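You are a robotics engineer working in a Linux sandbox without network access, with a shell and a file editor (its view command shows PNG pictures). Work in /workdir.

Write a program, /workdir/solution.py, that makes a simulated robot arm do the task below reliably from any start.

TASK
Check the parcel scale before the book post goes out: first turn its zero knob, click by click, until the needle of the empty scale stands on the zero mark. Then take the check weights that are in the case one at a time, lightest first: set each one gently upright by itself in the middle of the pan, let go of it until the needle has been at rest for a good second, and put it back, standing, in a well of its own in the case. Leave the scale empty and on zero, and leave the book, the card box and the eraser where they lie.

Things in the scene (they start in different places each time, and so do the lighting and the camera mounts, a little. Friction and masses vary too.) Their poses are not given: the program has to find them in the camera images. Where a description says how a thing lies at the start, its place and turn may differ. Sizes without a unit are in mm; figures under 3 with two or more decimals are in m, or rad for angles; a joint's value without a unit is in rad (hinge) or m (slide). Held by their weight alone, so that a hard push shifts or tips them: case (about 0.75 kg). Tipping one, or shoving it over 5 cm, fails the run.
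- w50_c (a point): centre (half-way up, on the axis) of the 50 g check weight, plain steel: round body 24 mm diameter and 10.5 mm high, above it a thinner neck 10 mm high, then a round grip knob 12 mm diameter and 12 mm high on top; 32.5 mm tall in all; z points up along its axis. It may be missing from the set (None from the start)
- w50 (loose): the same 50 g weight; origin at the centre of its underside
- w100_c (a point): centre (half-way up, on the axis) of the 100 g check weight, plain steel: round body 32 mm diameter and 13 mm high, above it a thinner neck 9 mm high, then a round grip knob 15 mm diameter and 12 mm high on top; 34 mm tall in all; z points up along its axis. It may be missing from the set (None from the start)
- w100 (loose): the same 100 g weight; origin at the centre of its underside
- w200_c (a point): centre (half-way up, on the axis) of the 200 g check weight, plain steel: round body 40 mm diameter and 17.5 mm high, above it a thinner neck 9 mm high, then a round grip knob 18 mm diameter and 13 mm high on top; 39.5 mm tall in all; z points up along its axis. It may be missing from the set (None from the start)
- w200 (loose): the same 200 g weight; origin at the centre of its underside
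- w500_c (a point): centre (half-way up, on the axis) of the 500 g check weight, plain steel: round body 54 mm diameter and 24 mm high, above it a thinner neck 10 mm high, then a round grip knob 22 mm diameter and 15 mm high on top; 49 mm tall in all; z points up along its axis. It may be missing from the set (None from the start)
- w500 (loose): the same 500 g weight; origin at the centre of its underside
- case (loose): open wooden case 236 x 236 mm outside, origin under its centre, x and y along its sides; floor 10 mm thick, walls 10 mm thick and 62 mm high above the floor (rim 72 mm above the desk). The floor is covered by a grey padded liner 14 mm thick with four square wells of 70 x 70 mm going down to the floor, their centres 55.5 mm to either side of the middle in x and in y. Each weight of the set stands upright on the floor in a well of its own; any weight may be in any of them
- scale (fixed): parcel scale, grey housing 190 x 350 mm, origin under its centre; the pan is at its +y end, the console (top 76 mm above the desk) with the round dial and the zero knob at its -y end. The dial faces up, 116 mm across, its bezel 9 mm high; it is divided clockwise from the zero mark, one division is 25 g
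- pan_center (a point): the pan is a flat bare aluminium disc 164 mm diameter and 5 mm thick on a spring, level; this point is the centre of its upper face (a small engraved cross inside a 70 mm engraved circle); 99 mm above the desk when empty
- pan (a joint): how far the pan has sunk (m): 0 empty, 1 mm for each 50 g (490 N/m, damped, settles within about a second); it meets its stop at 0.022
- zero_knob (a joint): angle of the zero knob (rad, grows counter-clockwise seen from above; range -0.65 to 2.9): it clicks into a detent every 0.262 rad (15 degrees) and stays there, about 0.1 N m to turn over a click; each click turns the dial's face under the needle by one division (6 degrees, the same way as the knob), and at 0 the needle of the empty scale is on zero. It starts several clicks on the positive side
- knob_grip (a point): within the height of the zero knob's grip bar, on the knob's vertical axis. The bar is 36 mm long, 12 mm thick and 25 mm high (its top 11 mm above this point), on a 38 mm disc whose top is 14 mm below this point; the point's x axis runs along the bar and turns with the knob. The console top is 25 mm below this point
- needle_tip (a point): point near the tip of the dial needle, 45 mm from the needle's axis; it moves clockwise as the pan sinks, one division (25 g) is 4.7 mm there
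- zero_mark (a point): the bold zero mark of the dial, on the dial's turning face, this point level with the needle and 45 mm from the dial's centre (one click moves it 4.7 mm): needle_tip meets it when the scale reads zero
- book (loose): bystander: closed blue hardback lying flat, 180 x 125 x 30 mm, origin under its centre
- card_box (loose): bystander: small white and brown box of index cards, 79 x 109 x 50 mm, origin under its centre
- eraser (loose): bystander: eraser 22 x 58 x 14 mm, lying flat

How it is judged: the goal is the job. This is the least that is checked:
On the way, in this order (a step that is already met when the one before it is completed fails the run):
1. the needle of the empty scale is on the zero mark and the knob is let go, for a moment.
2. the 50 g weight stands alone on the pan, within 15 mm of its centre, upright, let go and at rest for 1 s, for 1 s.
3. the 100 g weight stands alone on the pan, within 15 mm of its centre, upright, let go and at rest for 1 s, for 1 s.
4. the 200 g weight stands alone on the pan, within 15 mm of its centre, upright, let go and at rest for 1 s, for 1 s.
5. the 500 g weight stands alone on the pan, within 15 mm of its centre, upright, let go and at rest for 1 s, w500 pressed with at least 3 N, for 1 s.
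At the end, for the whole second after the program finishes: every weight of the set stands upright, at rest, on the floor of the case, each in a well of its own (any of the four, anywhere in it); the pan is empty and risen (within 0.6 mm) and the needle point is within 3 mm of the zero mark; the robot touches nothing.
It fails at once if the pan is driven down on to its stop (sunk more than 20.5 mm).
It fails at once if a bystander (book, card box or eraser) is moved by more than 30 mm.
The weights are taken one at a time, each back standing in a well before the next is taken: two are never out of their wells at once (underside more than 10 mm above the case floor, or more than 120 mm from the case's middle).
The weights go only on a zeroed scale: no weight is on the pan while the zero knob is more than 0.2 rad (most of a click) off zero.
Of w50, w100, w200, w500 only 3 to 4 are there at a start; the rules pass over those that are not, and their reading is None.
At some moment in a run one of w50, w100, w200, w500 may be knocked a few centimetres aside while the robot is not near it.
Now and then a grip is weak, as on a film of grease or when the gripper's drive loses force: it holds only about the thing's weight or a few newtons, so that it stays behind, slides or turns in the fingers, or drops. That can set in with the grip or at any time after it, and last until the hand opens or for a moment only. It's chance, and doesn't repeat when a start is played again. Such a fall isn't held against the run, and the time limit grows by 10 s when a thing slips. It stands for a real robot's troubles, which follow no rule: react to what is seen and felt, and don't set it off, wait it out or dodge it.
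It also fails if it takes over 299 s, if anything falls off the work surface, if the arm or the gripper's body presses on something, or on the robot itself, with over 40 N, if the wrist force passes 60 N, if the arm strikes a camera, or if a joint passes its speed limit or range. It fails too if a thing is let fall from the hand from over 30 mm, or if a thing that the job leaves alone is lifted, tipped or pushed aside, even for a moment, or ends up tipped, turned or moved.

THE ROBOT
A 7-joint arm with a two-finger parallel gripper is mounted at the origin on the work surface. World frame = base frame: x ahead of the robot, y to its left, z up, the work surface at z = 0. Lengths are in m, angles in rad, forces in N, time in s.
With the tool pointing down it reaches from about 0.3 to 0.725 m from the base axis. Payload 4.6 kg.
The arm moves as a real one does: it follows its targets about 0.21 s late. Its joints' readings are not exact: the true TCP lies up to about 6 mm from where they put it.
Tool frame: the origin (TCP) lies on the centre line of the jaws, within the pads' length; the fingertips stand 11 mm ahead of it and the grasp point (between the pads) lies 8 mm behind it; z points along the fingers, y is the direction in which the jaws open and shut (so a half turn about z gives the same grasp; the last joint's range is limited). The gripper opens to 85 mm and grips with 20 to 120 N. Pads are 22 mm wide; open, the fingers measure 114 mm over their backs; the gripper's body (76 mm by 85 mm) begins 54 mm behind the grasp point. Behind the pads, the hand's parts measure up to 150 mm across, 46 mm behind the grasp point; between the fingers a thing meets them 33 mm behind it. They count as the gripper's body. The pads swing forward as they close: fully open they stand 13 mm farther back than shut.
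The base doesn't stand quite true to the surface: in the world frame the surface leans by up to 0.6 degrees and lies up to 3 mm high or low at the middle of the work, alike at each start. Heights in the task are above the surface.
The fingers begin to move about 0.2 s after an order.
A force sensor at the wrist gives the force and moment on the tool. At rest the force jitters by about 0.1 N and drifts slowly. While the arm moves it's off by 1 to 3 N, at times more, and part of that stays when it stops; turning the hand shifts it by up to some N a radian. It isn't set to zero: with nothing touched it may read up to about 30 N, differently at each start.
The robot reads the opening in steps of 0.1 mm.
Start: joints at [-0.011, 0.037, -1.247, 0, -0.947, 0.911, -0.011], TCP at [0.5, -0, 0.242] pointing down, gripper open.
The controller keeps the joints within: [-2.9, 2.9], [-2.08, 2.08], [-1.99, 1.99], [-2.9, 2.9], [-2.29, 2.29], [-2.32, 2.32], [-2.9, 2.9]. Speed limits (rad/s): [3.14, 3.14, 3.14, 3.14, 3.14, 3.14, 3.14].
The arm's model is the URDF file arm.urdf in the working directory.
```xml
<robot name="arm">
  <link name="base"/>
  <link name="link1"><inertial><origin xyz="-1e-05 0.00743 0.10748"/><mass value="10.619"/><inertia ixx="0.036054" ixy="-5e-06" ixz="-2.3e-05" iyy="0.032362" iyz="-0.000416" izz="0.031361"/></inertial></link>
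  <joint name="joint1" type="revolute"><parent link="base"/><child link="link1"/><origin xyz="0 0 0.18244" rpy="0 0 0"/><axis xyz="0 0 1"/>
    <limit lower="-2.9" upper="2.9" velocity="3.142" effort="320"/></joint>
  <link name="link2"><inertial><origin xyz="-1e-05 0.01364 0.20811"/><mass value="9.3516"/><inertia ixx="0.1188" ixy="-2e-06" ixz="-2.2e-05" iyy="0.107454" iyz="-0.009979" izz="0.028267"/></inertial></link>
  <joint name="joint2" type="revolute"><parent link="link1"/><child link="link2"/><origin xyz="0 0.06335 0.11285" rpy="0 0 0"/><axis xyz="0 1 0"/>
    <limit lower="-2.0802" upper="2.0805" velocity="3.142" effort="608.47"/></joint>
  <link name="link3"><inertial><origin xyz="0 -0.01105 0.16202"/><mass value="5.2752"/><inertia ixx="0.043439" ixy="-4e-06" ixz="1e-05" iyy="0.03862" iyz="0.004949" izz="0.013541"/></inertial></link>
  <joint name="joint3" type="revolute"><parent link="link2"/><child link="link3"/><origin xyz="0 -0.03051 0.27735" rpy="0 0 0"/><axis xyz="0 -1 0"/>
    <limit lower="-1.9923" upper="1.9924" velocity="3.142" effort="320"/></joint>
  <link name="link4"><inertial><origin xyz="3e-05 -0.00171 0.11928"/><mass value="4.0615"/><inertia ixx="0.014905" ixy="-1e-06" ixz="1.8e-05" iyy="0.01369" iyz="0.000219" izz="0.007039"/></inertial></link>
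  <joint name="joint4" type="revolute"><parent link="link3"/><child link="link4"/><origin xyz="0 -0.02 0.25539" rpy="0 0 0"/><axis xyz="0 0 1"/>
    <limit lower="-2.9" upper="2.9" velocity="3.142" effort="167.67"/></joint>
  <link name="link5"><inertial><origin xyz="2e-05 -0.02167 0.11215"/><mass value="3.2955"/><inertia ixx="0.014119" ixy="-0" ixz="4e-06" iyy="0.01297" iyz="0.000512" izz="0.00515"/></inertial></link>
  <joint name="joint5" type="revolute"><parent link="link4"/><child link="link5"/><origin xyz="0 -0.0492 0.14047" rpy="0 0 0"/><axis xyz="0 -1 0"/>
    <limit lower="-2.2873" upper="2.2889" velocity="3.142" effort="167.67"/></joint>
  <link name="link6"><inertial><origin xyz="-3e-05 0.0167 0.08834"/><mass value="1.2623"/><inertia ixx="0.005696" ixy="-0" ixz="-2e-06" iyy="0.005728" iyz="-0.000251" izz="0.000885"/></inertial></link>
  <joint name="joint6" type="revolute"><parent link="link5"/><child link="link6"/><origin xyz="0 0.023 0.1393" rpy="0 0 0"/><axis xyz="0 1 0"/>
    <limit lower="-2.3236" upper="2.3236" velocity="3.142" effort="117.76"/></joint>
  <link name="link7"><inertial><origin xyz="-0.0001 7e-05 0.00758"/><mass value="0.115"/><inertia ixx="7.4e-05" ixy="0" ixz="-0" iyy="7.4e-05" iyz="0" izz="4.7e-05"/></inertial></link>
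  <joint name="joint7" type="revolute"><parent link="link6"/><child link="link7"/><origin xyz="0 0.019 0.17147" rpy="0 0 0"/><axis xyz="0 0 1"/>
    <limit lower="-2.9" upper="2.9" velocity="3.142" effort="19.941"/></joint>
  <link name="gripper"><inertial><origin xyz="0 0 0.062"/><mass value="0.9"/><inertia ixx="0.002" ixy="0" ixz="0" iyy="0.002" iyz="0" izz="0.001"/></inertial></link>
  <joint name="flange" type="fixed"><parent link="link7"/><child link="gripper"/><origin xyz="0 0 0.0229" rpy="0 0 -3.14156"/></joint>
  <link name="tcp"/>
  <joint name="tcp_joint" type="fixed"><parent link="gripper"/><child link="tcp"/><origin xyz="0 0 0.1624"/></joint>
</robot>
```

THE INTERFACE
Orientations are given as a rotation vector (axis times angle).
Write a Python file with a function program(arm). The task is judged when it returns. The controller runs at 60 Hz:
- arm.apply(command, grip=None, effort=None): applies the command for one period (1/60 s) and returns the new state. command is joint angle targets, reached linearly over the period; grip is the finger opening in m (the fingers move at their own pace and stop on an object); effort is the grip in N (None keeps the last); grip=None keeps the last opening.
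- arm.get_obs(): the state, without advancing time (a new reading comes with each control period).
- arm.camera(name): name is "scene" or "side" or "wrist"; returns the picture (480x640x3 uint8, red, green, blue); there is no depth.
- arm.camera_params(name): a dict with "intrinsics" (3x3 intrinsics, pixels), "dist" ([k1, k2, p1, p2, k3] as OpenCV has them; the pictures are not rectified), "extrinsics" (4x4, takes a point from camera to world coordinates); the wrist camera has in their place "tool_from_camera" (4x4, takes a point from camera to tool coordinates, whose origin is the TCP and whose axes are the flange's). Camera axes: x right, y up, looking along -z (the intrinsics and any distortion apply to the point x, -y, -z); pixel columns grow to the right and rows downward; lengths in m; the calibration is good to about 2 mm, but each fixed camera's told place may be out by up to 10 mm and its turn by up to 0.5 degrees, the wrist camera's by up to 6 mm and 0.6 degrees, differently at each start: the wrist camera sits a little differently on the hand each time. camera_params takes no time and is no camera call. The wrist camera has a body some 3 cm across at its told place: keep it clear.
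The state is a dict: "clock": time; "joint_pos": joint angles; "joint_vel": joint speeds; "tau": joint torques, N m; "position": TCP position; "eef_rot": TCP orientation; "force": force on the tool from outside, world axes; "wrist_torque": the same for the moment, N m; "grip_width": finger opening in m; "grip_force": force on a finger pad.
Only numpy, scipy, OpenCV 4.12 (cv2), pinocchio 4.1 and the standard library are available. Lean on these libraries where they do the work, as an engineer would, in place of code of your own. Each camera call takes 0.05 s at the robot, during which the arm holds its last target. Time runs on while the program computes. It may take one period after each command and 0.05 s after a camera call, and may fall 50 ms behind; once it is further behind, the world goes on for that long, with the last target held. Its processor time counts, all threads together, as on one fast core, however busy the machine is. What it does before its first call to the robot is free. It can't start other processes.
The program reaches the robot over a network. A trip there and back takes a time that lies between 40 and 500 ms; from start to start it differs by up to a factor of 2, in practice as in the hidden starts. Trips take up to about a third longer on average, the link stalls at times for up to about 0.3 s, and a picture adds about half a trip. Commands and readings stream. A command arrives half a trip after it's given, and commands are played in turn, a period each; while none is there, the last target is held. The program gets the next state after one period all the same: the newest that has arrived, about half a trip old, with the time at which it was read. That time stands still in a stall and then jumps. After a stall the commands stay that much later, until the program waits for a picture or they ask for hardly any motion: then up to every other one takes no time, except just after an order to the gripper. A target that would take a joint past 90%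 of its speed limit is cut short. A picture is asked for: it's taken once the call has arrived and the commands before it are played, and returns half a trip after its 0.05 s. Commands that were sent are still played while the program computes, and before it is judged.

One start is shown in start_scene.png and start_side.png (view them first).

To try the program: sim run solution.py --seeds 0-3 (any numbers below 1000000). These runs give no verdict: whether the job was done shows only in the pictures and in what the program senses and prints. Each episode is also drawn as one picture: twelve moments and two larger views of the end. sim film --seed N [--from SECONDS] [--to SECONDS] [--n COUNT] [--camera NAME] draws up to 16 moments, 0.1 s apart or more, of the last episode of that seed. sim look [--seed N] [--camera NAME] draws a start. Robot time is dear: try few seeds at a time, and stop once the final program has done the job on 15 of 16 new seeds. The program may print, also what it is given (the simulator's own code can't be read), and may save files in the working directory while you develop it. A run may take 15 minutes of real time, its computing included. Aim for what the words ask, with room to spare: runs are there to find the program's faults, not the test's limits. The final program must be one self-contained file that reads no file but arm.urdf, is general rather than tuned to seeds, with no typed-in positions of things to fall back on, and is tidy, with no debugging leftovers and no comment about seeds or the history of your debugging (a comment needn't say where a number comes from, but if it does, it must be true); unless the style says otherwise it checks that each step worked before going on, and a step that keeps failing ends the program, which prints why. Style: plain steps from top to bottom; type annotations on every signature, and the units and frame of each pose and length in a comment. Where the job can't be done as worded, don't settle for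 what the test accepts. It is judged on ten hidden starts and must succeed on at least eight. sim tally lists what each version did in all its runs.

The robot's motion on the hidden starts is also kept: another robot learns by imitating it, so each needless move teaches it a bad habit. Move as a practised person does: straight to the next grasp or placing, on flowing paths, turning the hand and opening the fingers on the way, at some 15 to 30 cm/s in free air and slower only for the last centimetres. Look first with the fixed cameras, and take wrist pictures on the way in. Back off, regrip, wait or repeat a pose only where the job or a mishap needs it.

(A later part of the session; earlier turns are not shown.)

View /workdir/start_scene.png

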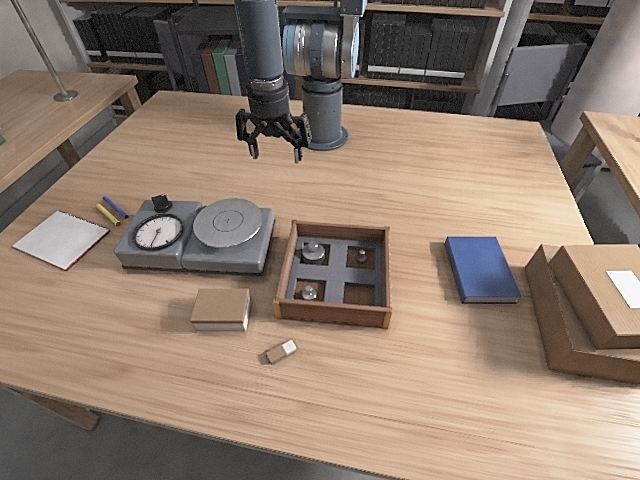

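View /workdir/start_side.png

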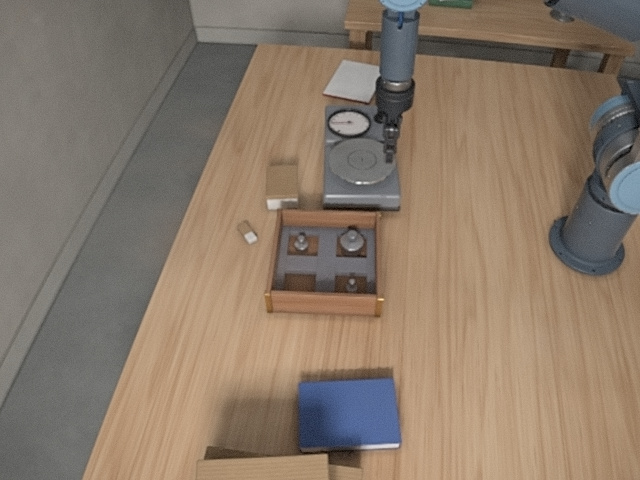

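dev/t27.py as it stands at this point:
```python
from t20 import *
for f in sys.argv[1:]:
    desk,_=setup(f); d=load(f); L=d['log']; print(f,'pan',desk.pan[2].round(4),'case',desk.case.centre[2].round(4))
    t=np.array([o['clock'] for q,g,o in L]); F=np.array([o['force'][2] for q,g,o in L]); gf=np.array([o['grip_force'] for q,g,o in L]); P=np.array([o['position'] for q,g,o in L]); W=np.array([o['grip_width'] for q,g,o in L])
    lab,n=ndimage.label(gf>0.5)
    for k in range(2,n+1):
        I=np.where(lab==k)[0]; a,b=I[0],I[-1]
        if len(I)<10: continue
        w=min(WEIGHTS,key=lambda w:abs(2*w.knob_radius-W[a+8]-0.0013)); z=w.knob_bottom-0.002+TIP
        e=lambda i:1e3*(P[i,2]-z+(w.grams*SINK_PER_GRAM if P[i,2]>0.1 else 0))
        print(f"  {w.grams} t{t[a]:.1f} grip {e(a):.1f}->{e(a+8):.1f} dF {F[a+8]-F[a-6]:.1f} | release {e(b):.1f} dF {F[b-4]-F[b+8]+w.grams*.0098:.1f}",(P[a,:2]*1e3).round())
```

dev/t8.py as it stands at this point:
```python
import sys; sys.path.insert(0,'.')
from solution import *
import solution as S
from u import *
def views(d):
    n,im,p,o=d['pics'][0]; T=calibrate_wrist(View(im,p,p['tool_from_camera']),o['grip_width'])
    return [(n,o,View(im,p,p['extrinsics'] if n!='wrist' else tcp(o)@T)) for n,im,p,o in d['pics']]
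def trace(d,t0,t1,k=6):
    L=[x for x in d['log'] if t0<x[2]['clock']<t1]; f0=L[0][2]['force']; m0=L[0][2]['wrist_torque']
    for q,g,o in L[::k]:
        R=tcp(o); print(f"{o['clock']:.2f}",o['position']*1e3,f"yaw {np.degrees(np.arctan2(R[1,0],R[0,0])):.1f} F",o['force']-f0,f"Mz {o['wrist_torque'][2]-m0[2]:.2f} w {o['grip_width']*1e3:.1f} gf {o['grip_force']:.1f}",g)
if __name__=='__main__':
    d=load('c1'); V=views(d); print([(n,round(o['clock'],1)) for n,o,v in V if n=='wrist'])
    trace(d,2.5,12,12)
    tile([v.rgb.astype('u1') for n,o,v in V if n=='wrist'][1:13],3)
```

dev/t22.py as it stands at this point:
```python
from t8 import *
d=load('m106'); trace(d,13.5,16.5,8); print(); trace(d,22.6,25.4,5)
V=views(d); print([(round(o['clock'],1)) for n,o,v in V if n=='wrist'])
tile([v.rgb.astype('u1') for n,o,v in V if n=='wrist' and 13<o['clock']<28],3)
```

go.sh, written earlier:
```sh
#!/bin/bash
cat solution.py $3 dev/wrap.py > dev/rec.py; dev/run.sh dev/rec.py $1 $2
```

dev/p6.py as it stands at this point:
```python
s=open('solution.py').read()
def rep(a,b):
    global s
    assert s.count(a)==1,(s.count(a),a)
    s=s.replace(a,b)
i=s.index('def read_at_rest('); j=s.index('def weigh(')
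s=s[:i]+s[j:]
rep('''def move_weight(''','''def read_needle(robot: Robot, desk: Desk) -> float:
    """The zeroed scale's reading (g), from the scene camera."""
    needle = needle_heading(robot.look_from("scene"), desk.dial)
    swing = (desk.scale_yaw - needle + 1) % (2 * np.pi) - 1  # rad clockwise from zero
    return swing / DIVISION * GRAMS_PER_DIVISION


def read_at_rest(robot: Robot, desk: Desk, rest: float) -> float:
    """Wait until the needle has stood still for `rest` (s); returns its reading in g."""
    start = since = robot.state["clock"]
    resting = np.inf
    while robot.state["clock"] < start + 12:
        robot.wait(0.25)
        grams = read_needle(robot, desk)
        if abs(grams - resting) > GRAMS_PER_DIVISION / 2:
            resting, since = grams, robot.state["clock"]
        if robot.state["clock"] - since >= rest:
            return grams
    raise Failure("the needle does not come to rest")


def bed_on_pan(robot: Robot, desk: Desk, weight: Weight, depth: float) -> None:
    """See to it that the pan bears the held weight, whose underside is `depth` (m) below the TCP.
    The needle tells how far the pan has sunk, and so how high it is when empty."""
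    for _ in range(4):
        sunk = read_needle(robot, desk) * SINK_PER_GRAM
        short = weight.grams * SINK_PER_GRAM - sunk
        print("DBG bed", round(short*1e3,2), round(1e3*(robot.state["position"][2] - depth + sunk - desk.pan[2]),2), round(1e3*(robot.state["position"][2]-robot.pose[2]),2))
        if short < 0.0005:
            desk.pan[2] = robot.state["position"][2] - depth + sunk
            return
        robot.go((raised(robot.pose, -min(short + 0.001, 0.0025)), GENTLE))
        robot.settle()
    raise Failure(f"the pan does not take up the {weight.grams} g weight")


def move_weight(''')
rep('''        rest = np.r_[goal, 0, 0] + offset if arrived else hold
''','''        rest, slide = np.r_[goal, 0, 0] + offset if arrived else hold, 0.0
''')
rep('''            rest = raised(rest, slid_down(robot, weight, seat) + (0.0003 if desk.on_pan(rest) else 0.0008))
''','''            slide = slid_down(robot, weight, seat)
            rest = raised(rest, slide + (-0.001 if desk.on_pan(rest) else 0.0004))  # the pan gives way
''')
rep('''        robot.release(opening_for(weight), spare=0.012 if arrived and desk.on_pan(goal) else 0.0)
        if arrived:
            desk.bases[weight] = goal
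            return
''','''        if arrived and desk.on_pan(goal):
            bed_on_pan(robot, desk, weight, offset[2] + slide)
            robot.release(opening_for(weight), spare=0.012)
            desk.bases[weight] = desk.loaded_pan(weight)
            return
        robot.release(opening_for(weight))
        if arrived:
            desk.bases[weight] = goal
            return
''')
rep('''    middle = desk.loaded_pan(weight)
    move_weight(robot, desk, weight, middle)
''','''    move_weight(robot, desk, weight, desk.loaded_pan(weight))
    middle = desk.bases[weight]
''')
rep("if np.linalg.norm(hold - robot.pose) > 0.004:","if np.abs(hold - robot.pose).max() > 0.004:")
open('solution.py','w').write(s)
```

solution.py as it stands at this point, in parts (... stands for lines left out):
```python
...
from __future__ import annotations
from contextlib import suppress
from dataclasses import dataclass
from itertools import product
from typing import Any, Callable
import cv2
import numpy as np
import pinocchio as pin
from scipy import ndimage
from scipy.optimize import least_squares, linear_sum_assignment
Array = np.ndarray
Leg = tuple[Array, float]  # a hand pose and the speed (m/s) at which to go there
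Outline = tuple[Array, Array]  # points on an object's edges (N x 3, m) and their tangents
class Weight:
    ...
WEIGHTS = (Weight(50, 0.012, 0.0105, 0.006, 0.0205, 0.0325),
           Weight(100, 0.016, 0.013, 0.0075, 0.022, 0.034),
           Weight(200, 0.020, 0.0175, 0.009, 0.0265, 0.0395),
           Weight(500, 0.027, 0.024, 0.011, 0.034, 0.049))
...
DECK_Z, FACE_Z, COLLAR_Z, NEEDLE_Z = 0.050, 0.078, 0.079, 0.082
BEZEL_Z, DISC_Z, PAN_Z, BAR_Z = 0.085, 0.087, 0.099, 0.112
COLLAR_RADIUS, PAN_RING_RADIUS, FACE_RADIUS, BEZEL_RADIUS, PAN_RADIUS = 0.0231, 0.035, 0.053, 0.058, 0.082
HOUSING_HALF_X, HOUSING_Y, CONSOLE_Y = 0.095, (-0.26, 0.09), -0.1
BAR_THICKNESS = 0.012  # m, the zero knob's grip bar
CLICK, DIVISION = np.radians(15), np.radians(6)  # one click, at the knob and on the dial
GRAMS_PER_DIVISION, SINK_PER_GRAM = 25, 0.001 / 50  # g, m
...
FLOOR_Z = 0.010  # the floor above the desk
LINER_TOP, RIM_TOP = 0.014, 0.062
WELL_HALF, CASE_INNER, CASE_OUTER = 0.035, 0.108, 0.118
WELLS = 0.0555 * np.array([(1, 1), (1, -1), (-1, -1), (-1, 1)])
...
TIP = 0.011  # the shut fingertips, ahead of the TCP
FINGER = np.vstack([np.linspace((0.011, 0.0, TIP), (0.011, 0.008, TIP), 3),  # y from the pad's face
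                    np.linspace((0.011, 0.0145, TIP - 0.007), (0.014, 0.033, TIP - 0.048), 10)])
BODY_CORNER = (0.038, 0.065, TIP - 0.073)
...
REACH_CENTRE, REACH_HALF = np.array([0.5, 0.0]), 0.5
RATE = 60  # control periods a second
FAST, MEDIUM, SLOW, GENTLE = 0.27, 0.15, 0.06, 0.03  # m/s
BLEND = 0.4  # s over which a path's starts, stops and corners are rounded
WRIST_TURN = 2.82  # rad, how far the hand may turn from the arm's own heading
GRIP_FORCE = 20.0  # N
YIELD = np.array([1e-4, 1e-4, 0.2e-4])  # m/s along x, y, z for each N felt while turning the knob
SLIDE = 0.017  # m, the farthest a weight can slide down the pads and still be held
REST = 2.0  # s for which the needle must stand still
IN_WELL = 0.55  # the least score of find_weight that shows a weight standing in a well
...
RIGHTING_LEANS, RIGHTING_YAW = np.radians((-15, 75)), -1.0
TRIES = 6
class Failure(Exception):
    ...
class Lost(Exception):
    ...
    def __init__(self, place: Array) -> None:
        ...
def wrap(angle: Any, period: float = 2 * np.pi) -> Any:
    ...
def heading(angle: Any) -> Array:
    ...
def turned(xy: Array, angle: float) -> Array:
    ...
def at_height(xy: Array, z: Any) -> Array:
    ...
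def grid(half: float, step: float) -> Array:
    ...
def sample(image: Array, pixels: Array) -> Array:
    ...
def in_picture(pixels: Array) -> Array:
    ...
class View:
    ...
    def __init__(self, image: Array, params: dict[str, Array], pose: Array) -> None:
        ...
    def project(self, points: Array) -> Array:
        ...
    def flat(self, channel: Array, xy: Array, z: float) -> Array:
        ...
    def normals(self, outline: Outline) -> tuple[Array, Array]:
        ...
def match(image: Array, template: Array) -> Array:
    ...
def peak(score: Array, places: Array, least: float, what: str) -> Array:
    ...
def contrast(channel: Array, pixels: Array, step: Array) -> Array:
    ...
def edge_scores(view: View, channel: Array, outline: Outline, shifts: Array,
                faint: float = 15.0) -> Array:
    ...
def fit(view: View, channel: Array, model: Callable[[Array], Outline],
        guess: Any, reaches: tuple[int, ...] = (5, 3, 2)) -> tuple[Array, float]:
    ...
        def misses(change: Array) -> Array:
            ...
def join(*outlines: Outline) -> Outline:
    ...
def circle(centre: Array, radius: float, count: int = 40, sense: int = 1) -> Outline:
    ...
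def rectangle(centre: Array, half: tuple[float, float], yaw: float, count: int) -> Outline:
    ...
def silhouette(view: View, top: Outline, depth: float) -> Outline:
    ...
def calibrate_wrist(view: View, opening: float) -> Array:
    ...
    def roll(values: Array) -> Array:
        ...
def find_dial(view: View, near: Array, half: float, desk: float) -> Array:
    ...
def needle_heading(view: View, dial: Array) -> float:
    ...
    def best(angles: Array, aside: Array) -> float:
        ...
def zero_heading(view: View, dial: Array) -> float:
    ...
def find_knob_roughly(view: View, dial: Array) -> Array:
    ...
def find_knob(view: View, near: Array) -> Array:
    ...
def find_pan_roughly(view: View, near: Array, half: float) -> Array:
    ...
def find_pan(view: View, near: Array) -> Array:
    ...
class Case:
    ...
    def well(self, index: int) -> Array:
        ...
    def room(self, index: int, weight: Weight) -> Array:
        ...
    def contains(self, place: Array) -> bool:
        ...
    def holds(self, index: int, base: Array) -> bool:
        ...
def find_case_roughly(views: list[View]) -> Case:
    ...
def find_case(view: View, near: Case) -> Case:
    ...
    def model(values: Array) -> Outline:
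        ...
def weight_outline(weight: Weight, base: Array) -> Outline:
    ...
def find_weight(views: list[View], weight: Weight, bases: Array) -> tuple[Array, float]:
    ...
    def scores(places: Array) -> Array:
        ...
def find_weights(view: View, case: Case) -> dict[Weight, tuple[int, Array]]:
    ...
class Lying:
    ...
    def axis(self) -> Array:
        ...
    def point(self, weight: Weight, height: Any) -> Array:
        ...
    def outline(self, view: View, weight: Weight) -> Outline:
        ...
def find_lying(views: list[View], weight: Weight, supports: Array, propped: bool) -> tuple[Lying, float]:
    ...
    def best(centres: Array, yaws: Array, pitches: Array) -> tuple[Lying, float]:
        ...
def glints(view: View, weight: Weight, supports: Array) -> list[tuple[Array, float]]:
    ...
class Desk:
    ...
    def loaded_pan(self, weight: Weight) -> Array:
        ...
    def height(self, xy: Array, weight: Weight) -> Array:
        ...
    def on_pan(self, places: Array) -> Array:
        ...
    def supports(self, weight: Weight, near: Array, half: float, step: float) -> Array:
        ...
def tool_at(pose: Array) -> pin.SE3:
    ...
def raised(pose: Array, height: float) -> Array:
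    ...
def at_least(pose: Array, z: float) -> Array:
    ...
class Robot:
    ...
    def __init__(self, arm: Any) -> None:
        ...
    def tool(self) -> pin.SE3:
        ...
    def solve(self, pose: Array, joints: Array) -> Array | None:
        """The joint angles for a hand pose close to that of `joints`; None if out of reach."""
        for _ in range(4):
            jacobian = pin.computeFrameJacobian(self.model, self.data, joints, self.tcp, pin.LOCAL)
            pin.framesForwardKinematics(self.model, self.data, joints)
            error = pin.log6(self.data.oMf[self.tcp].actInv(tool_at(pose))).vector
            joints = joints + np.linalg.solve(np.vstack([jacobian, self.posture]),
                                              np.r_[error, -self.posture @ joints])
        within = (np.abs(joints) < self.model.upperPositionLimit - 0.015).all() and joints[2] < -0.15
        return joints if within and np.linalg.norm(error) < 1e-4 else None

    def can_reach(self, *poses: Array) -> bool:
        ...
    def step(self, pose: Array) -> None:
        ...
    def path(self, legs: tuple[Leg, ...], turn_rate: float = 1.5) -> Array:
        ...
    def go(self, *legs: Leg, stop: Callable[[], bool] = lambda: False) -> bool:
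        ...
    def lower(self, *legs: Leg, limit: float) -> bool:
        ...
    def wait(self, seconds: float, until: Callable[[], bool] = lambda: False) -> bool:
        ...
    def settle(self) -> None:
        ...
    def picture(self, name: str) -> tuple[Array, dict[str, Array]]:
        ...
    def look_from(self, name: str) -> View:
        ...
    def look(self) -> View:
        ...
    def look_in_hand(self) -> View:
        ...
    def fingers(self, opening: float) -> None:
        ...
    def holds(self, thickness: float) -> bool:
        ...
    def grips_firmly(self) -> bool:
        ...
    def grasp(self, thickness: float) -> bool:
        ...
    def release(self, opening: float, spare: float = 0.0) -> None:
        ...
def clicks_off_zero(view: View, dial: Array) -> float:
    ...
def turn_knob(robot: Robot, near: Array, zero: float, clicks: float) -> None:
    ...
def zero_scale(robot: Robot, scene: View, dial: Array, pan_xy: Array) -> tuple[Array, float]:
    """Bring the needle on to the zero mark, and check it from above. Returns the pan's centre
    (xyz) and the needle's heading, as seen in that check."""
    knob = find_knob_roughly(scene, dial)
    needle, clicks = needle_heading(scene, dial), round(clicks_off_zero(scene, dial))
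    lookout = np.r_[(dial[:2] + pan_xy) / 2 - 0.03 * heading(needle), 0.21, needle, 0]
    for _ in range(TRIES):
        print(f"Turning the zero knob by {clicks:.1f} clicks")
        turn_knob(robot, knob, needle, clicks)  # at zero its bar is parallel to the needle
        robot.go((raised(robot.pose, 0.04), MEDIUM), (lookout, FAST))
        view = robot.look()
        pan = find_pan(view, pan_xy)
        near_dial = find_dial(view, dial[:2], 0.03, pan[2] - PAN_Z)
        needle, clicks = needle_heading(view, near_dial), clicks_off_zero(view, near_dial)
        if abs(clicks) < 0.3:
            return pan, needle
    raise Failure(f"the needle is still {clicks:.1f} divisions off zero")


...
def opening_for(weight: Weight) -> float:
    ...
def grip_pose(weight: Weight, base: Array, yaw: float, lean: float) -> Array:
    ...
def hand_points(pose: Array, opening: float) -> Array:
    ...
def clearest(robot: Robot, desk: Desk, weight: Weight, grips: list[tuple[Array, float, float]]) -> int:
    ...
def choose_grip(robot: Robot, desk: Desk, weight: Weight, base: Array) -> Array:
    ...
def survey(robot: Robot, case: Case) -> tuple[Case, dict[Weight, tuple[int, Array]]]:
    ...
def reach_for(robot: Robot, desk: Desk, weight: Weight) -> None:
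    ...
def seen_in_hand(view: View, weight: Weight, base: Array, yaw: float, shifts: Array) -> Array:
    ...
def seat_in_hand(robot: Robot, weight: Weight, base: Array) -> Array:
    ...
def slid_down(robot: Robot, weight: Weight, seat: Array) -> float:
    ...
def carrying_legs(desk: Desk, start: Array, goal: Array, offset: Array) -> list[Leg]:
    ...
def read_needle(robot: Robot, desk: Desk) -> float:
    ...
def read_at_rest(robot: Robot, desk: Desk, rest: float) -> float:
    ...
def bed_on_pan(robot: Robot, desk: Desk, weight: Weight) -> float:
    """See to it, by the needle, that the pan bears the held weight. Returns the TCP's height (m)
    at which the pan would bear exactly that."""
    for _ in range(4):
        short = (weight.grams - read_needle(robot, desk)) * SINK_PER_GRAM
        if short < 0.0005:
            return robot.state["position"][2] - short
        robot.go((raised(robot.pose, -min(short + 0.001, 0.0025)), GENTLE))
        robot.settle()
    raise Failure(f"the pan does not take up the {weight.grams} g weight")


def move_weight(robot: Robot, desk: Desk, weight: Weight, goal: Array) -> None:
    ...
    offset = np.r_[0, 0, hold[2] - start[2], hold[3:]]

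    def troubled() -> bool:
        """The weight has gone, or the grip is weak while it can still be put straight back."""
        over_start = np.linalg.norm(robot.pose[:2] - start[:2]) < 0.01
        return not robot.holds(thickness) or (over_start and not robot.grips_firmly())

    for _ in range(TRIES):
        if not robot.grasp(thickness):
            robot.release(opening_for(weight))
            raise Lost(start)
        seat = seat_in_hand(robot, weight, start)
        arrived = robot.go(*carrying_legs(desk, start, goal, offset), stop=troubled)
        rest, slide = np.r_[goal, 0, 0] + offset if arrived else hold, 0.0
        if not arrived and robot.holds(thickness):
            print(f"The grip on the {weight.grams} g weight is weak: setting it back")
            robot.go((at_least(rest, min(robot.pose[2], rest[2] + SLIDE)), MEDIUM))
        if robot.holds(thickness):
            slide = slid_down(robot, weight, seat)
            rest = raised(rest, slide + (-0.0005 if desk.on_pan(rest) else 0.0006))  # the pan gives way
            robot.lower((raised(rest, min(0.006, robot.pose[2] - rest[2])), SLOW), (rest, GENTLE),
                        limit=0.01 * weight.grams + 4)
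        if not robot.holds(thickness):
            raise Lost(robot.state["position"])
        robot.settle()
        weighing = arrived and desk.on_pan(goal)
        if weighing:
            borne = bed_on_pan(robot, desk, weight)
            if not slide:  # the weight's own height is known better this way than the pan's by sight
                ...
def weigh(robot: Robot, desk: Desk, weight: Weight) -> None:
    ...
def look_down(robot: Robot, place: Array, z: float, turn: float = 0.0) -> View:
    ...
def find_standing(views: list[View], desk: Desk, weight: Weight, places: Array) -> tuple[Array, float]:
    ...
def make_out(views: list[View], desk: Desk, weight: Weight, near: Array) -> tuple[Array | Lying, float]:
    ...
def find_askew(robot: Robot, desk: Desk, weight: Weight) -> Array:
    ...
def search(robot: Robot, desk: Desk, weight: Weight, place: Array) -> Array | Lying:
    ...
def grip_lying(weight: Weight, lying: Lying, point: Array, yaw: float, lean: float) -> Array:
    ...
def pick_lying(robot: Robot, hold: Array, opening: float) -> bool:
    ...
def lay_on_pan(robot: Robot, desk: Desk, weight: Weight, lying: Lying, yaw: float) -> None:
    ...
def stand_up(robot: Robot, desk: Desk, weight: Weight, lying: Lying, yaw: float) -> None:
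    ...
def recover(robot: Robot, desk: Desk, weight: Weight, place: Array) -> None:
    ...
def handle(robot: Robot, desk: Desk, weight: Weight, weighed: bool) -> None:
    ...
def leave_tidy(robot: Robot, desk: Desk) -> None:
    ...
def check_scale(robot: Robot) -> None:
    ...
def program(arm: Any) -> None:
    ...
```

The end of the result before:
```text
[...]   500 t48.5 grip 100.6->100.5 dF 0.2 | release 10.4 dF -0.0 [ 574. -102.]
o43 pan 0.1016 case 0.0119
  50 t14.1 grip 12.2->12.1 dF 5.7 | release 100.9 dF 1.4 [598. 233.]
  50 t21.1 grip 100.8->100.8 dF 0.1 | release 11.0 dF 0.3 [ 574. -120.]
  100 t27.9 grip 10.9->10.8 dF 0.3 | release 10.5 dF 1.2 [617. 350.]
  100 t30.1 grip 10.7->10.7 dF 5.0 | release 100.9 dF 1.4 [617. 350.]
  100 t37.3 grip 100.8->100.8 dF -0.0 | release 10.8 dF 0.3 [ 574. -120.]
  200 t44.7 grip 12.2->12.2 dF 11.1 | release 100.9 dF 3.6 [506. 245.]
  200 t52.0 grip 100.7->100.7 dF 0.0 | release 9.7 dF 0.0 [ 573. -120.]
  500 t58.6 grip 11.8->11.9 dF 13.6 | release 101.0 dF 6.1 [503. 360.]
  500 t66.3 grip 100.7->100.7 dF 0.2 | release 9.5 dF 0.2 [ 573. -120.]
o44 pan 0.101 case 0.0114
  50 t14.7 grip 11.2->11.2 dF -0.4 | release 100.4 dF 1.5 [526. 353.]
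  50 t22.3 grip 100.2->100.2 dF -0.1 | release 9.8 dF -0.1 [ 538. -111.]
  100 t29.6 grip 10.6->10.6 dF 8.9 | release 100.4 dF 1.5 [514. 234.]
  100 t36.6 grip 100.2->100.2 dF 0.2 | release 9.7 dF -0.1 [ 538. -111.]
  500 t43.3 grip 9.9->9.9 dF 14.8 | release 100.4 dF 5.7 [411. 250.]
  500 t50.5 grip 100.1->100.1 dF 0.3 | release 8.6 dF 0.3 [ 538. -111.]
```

```bash
cd /workdir && cat > dev/p8.py <<'EOF'
s=open('solution.py').read()
def rep(a,b):
    global s
    assert s.count(a)==1,(s.count(a),a)
    s=s.replace(a,b)
rep('''    for _ in range(4):
        short = (weight.grams - read_needle(robot, desk)) * SINK_PER_GRAM
''','''    for _ in range(TRIES):
        short = (weight.grams - read_needle(robot, desk)) * SINK_PER_GRAM  # m yet to sink
''')
rep("  # the weight's own height is known better this way than the pan's by sight","  # the needle then gives the weight's height better than the cameras do")
rep("        rest, slide = np.r_[goal, 0, 0] + offset if arrived else hold, 0.0\n","        rest = np.r_[goal, 0, 0] + offset if arrived else hold\n        slide = 0.0\n")
open('solution.py','w').write(s)
EOF
python3 dev/p8.py; grep -n "DBG\|seed" solution.py; cp solution.py dev/v5.py; sim run solution.py --seeds 200-203 | grep -v drawn
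```

```bash
cd /workdir && sim run solution.py --seeds 204-207
```

```text
seed 200: ran (74.61 s, 0.92 s of it while the program computed)
  peaks (forces smoothed over 0.04 s; joint_speed as a share of its limit): {'wrist_N': 18.76, 'joint_speed': 0.57}
  printed:
    Turning the zero knob by 6.0 clicks
    The 50 g weight reads about 49 g
    The 100 g weight reads about 95 g
    The 200 g weight reads about 197 g
    The 500 g weight reads about 499 g
    Done: the scale is empty and on zero, and the weights are back in the case
seed 201: ran (63.86 s, 0.92 s of it while the program computed)
  peaks (forces smoothed over 0.04 s; joint_speed as a share of its limit): {'wrist_N': 21.57, 'joint_speed': 0.6}
  printed:
    Turning the zero knob by 6.0 clicks
    The grip on the 50 g weight is weak: setting it back
    The 50 g weight reads about 52 g
    The grip on the 50 g weight is weak: setting it back
    The 100 g weight reads about 97 g
    The 200 g weight reads about 201 g
    Done: the scale is empty and on zero, and the weights are back in the case
seed 202: ran (55.78 s, 0.78 s of it while the program computed)
  peaks (forces smoothed over 0.04 s; joint_speed as a share of its limit): {'wrist_N': 21.37, 'joint_speed': 0.62}
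  printed:
    Turning the zero knob by 7.0 clicks
    The 50 g weight reads about 51 g
    The 100 g weight reads about 99 g
    The 500 g weight reads about 499 g
    Done: the scale is empty and on zero, and the weights are back in the case
seed 203: ran (59.91 s, 0.76 s of it while the program computed)
  peaks (forces smoothed over 0.04 s; joint_speed as a share of its limit): {'wrist_N': 12.94, 'joint_speed': 0.6}
  printed:
    Turning the zero knob by 8.0 clicks
    The 100 g weight reads about 91 g
    The 200 g weight reads about 196 g
    The 500 g weight reads about 500 g
    Done: the scale is empty and on zero, and the weights are back in the case
4 run
```

```text
seed 204: ran (69.54 s, 0.89 s of it while the program computed)
  peaks (forces smoothed over 0.04 s; joint_speed as a share of its limit): {'wrist_N': 48.95, 'joint_speed': 0.6}
  printed:
    Turning the zero knob by 6.0 clicks
    The 50 g weight reads about 50 g
    The 100 g weight reads about 95 g
    The 200 g weight reads about 196 g
    The 500 g weight reads about 502 g
    Done: the scale is empty and on zero, and the weights are back in the case
seed 205: ran (67.88 s, 1.25 s of it while the program computed)
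  peaks (forces smoothed over 0.04 s; joint_speed as a share of its limit): {'wrist_N': 21.46, 'joint_speed': 0.49}
  printed:
    Turning the zero knob by 5.0 clicks
    The grip on the 50 g weight is weak: setting it back
    The 50 g weight reads about 47 g
    The 100 g weight reads about 93 g
    The 200 g weight reads about 199 g
    The 50 g weight has gone astray: searching for it
    Done: the scale is empty and on zero, and the weights are back in the case
seed 206: ran (78.13 s, 0.88 s of it while the program computed)
  peaks (forces smoothed over 0.04 s; joint_speed as a share of its limit): {'wrist_N': 19.32, 'joint_speed': 0.61}
  printed:
    Turning the zero knob by 7.0 clicks
    The 50 g weight reads about 47 g
    The 100 g weight reads about 99 g
    The grip on the 200 g weight is weak: setting it back
    The 200 g weight reads about 201 g
    The grip on the 500 g weight is weak: setting it back
    The 500 g weight reads about 499 g
    Done: the scale is empty and on zero, and the weights are back in the case
seed 207: ran (57.78 s, 0.74 s of it while the program computed)
  peaks (forces smoothed over 0.04 s; joint_speed as a share of its limit): {'wrist_N': 20.33, 'joint_speed': 0.58}
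  printed:
    Turning the zero knob by 6.0 clicks
    The 50 g weight reads about 52 g
    The 200 g weight reads about 201 g
    The 500 g weight reads about 503 g
    Done: the scale is empty and on zero, and the weights are back in the case
seed 204 drawn, picture: /workdir/pics/film_102_204.png
seed 205 drawn, picture: /workdir/pics/film_102_205.png
seed 206 drawn, picture: /workdir/pics/film_102_206.png
seed 207 drawn, picture: /workdir/pics/film_102_207.png
4 run
```

View /workdir/pics/film_102_205.png

```bash
cd /workdir && cp pics/film_102_204.png dev/f204.png; sim film --seed 204 --from 2.5 --to 9 --n 16 --camera wrist; sim film --seed 205 --from 50 --to 67.8 --n 16 --camera wrist; dev/go.sh 204 p; python3 dev/t27.py p204; cat > dev/t22.py <<'EOF'
from t8 import *
d=load('p204'); trace(d,2.5,9,8)
EOF
python3 dev/t22.py
```

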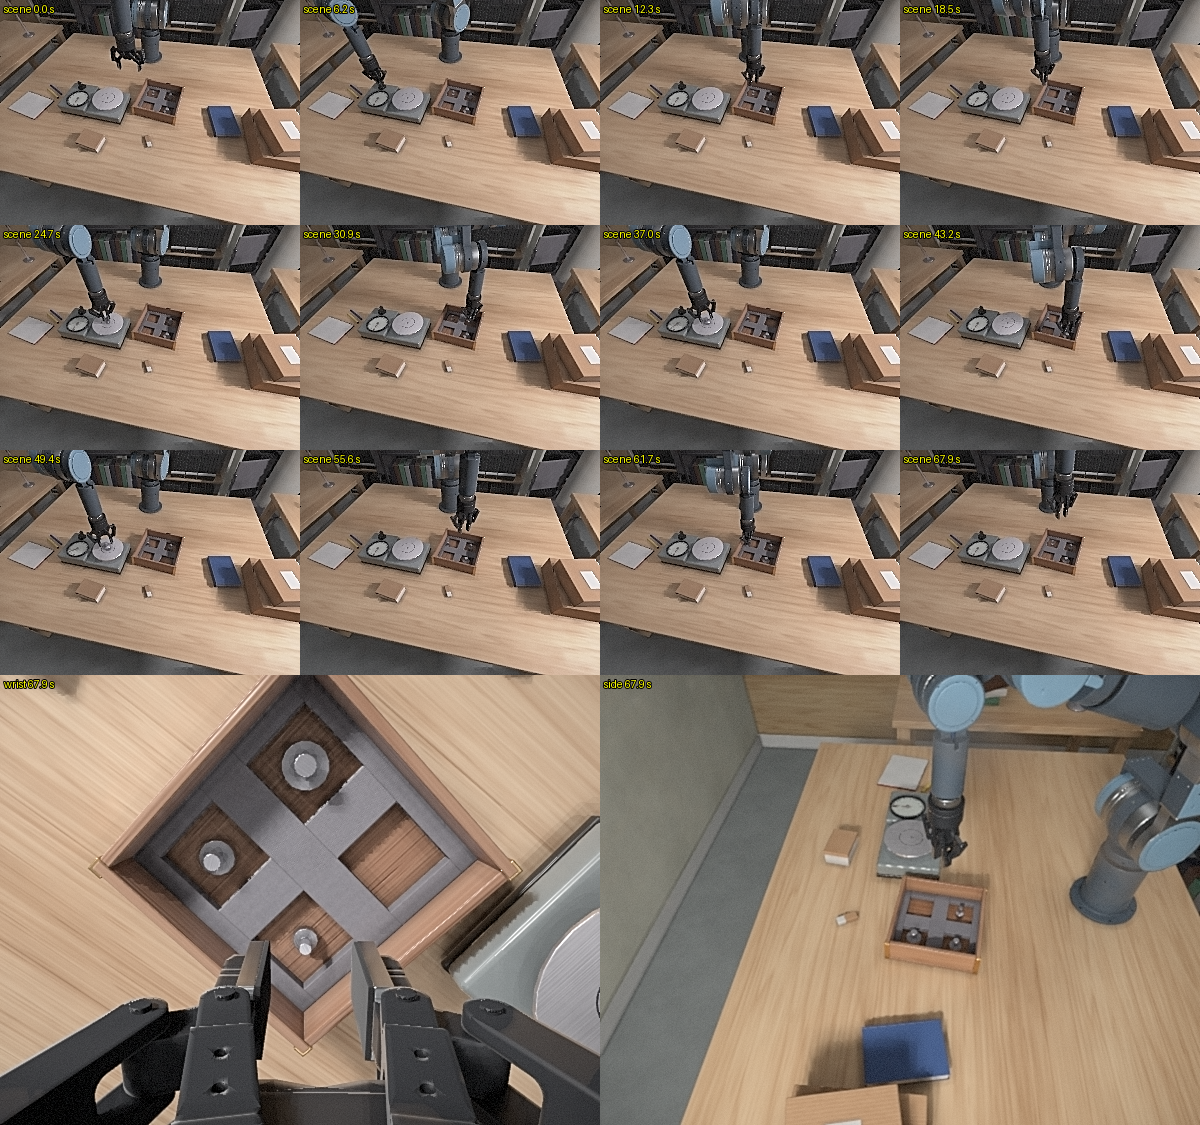

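```text
picture: /workdir/pics/part_1_204.png
picture: /workdir/pics/part_2_205.png
seed 204: ran (72.23 s, 1.4 s of it while the program computed)
  peaks (forces smoothed over 0.04 s; joint_speed as a share of its limit): {'wrist_N': 21.49, 'joint_speed': 0.59}
  printed:
    Turning the zero knob by 6.0 clicks
    The grip on the 50 g weight is weak: setting it back
    The 50 g weight reads about 52 g
    The 100 g weight reads about 97 g
    The 200 g weight reads about 195 g
    The 500 g weight reads about 500 g
    Done: the scale is empty and on zero, and the weights are back in the case
seed 204 drawn, picture: /workdir/pics/film_103_204.png
1 run
p204 pan 0.1021 case 0.0113
  50 t14.4 grip 12.1->11.8 dF 0.4 | release 11.7 dF 1.1 [614. 213.]
  50 t16.7 grip 11.9->11.9 dF 5.7 | release 101.5 dF 0.6 [613. 213.]
  50 t23.6 grip 101.4->101.4 dF 0.1 | release 11.7 dF -0.3 [588. -81.]
  100 t29.8 grip 11.4->11.3 dF 2.2 | release 101.5 dF 1.0 [627. 320.]
  100 t36.9 grip 101.4->101.4 dF 0.0 | release 11.6 dF 0.0 [588. -81.]
  200 t43.7 grip 12.3->12.3 dF 10.7 | release 101.6 dF 2.9 [509. 227.]
  200 t50.6 grip 101.4->101.4 dF 0.1 | release 10.4 dF -0.0 [588. -81.]
  500 t57.0 grip 12.1->12.1 dF 12.0 | release 101.6 dF 6.5 [516. 336.]
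  500 t64.2 grip 101.3->101.3 dF 0.0 | release 10.3 dF 0.4 [588. -81.]
2.51 [ 506.3  -258.03  167.19] yaw 82.7 F [0. 0. 0.] Mz 0.00 w 45.0 gf 0.0 0.045
2.77 [ 506.51 -259.02  167.05] yaw 83.0 F [0.61 0.1  0.06] Mz 0.01 w 45.0 gf 0.0 0.045
2.91 [ 506.41 -259.2   166.84] yaw 83.0 F [ 0.21 -0.18  0.12] Mz 0.00 w 45.0 gf 0.0 0.045
3.04 [ 507.03 -260.81  163.36] yaw 83.0 F [ 0.68 -0.21  0.81] Mz -0.00 w 45.0 gf 0.0 0.045
3.17 [ 505.28 -262.75  151.55] yaw 83.0 F [ 0.43 -0.65  0.2 ] Mz -0.00 w 45.0 gf 0.0 0.045
3.31 [ 503.64 -264.67  134.02] yaw 83.0 F [ 0.46  0.3  -0.04] Mz 0.01 w 45.0 gf 0.0 0.045
3.44 [ 502.99 -265.34  120.52] yaw 83.0 F [ 1.01  0.05 -0.45] Mz 0.00 w 45.0 gf 0.0 0.045
3.58 [ 502.89 -265.53  112.75] yaw 83.0 F [-0.26 -0.04 -0.28] Mz -0.00 w 45.0 gf 0.0 0.0
3.70 [ 502.97 -265.62  109.8 ] yaw 83.0 F [ 0.6  -0.46 -0.25] Mz -0.00 w 45.0 gf 0.0 0.0
3.84 [ 503.03 -265.68  108.78] yaw 83.0 F [ 0.82 -0.4  -0.47] Mz 0.01 w 36.7 gf 0.0 0.0
3.98 [ 502.99 -265.67  108.45] yaw 83.0 F [ 0.7  -0.19 -0.2 ] Mz 0.00 w 16.7 gf 0.0 0.0
4.10 [ 502.3  -265.61  108.42] yaw 83.0 F [-4.16  1.9  21.17] Mz 0.00 w 11.4 gf 27.0 0.0
4.24 [ 502.31 -265.61  108.43] yaw 83.0 F [-3.8   2.22 20.31] Mz -0.01 w 11.4 gf 26.8 0.0
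4.38 [ 502.32 -265.62  108.44] yaw 82.8 F [-3.72  2.23 18.68] Mz 0.04 w 11.4 gf 26.6 0.0
4.50 [ 502.29 -265.61  108.45] yaw 81.1 F [-5.08  2.06 17.43] Mz 0.11 w 11.4 gf 26.5 0.0
4.63 [ 502.27 -265.6   108.47] yaw 76.9 F [-5.83  1.99 14.62] Mz 0.05 w 11.4 gf 26.0 0.0
4.78 [ 502.18 -265.56  108.5 ] yaw 71.2 F [-6.22  1.68 11.81] Mz -0.02 w 11.4 gf 25.7 0.0
4.91 [ 502.07 -265.51  108.48] yaw 65.4 F [-7.09 -0.36 12.04] Mz 0.45 w 11.4 gf 27.4 0.0
5.03 [ 502.   -265.48  108.5 ] yaw 59.8 F [-4.92  1.79  9.55] Mz 0.03 w 11.4 gf 25.5 0.0
5.16 [ 501.9  -265.43  108.51] yaw 54.1 F [-5.98  1.74 11.73] Mz -0.04 w 11.4 gf 26.0 0.0
5.30 [ 501.84 -265.39  108.51] yaw 47.8 F [-5.49  2.58  9.72] Mz 0.04 w 11.4 gf 25.5 0.0
5.44 [ 501.74 -265.33  108.51] yaw 41.4 F [-5.47  3.4  10.56] Mz -0.01 w 11.4 gf 25.8 0.0
5.57 [ 501.65 -265.26  108.5 ] yaw 35.8 F [-4.37  4.38  8.87] Mz 0.40 w 11.4 gf 26.3 0.0
5.71 [ 501.58 -265.21  108.51] yaw 29.4 F [-3.88  5.37  9.36] Mz 0.03 w 11.4 gf 25.5 0.0
5.83 [ 501.51 -265.17  108.5 ] yaw 23.8 F [-2.32  6.96  9.23] Mz -0.04 w 11.4 gf 25.5 0.0
5.97 [ 501.47 -265.06  108.5 ] yaw 17.4 F [-1.94  7.    7.8 ] Mz 0.07 w 11.4 gf 25.1 0.0
6.11 [ 501.42 -264.98  108.51] yaw 11.4 F [-1.57  7.18  8.15] Mz -0.01 w 11.4 gf 25.0 0.0
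6.24 [ 501.38 -264.84  108.49] yaw 5.5 F [-0.93  8.5   8.79] Mz 0.43 w 11.4 gf 26.1 0.0
6.38 [ 501.36 -264.79  108.5 ] yaw -0.3 F [-0.67  9.28  7.78] Mz -0.02 w 11.4 gf 24.8 0.0
6.50 [ 501.34 -264.71  108.5 ] yaw -4.2 F [-0.77  8.75  6.8 ] Mz -0.12 w 11.4 gf 24.9 0.0
6.64 [ 501.35 -264.65  108.51] yaw -6.1 F [-0.46  7.56  6.57] Mz -0.05 w 11.4 gf 24.8 0.045
6.77 [ 501.36 -264.64  108.5 ] yaw -6.7 F [-0.34  7.73  6.45] Mz -0.02 w 11.4 gf 24.7 0.045
6.91 [ 501.49 -264.77  108.36] yaw -6.9 F [ 0.61 -0.55 -0.17] Mz 0.01 w 19.9 gf 0.0 0.045
7.03 [ 501.5  -264.76  108.33] yaw -7.0 F [ 0.3  -0.32 -0.25] Mz 0.02 w 38.5 gf 0.0 0.045
7.17 [ 501.54 -264.79  108.5 ] yaw -7.0 F [ 0.17 -0.2  -0.17] Mz 0.01 w 45.0 gf 0.0 0.045
7.30 [ 501.64 -264.82  108.87] yaw -7.0 F [ 0.43 -0.57 -0.35] Mz 0.01 w 45.0 gf 0.0 0.045
7.44 [ 501.04 -264.37  113.84] yaw -7.0 F [ 0.19  0.16 -1.18] Mz 0.00 w 45.0 gf 0.0 0.045
7.57 [ 501.95 -263.95  126.77] yaw -7.0 F [ 0.93 -0.26 -0.25] Mz 0.02 w 45.0 gf 0.0 0.045
7.70 [ 506.2  -257.37  144.01] yaw -7.0 F [-0.08 -1.22 -0.33] Mz 0.01 w 45.0 gf 0.0 0.045
7.83 [ 515.82 -240.56  159.99] yaw -7.0 F [ 0.84 -0.12 -0.33] Mz 0.01 w 45.0 gf 0.0 0.045
7.97 [ 531.79 -212.26  178.96] yaw -7.0 F [ 1.39 -1.92  0.34] Mz 0.02 w 45.0 gf 0.0 0.045
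7.99 [ 533.71 -208.91  181.1 ] yaw -7.0 F [ 1.27 -0.99 -0.34] Mz 0.01 w 45.0 gf 0.0 0.045
8.24 [ 555.05 -170.12  203.92] yaw -6.9 F [ 0.99 -0.15  0.13] Mz 0.02 w 45.0 gf 0.0 0.045
8.36 [ 558.06 -163.2   207.23] yaw -7.0 F [ 0.55 -0.01 -0.21] Mz 0.01 w 45.0 gf 0.0 0.045
8.50 [ 560.03 -159.5   209.18] yaw -7.0 F [ 0.29 -0.21  0.24] Mz 0.01 w 45.0 gf 0.0 0.045
8.77 [ 560.73 -158.07  209.88] yaw -7.0 F [ 0.38 -0.52 -0.24] Mz 0.01 w 45.0 gf 0.0 0.045
8.90 [ 560.85 -157.76  209.93] yaw -7.0 F [-0.02 -0.42  0.11] Mz 0.02 w 45.0 gf 0.0 0.045
```

View /workdir/pics/part_1_204.png

View /workdir/pics/part_2_205.png

View /workdir/dev/f204.png

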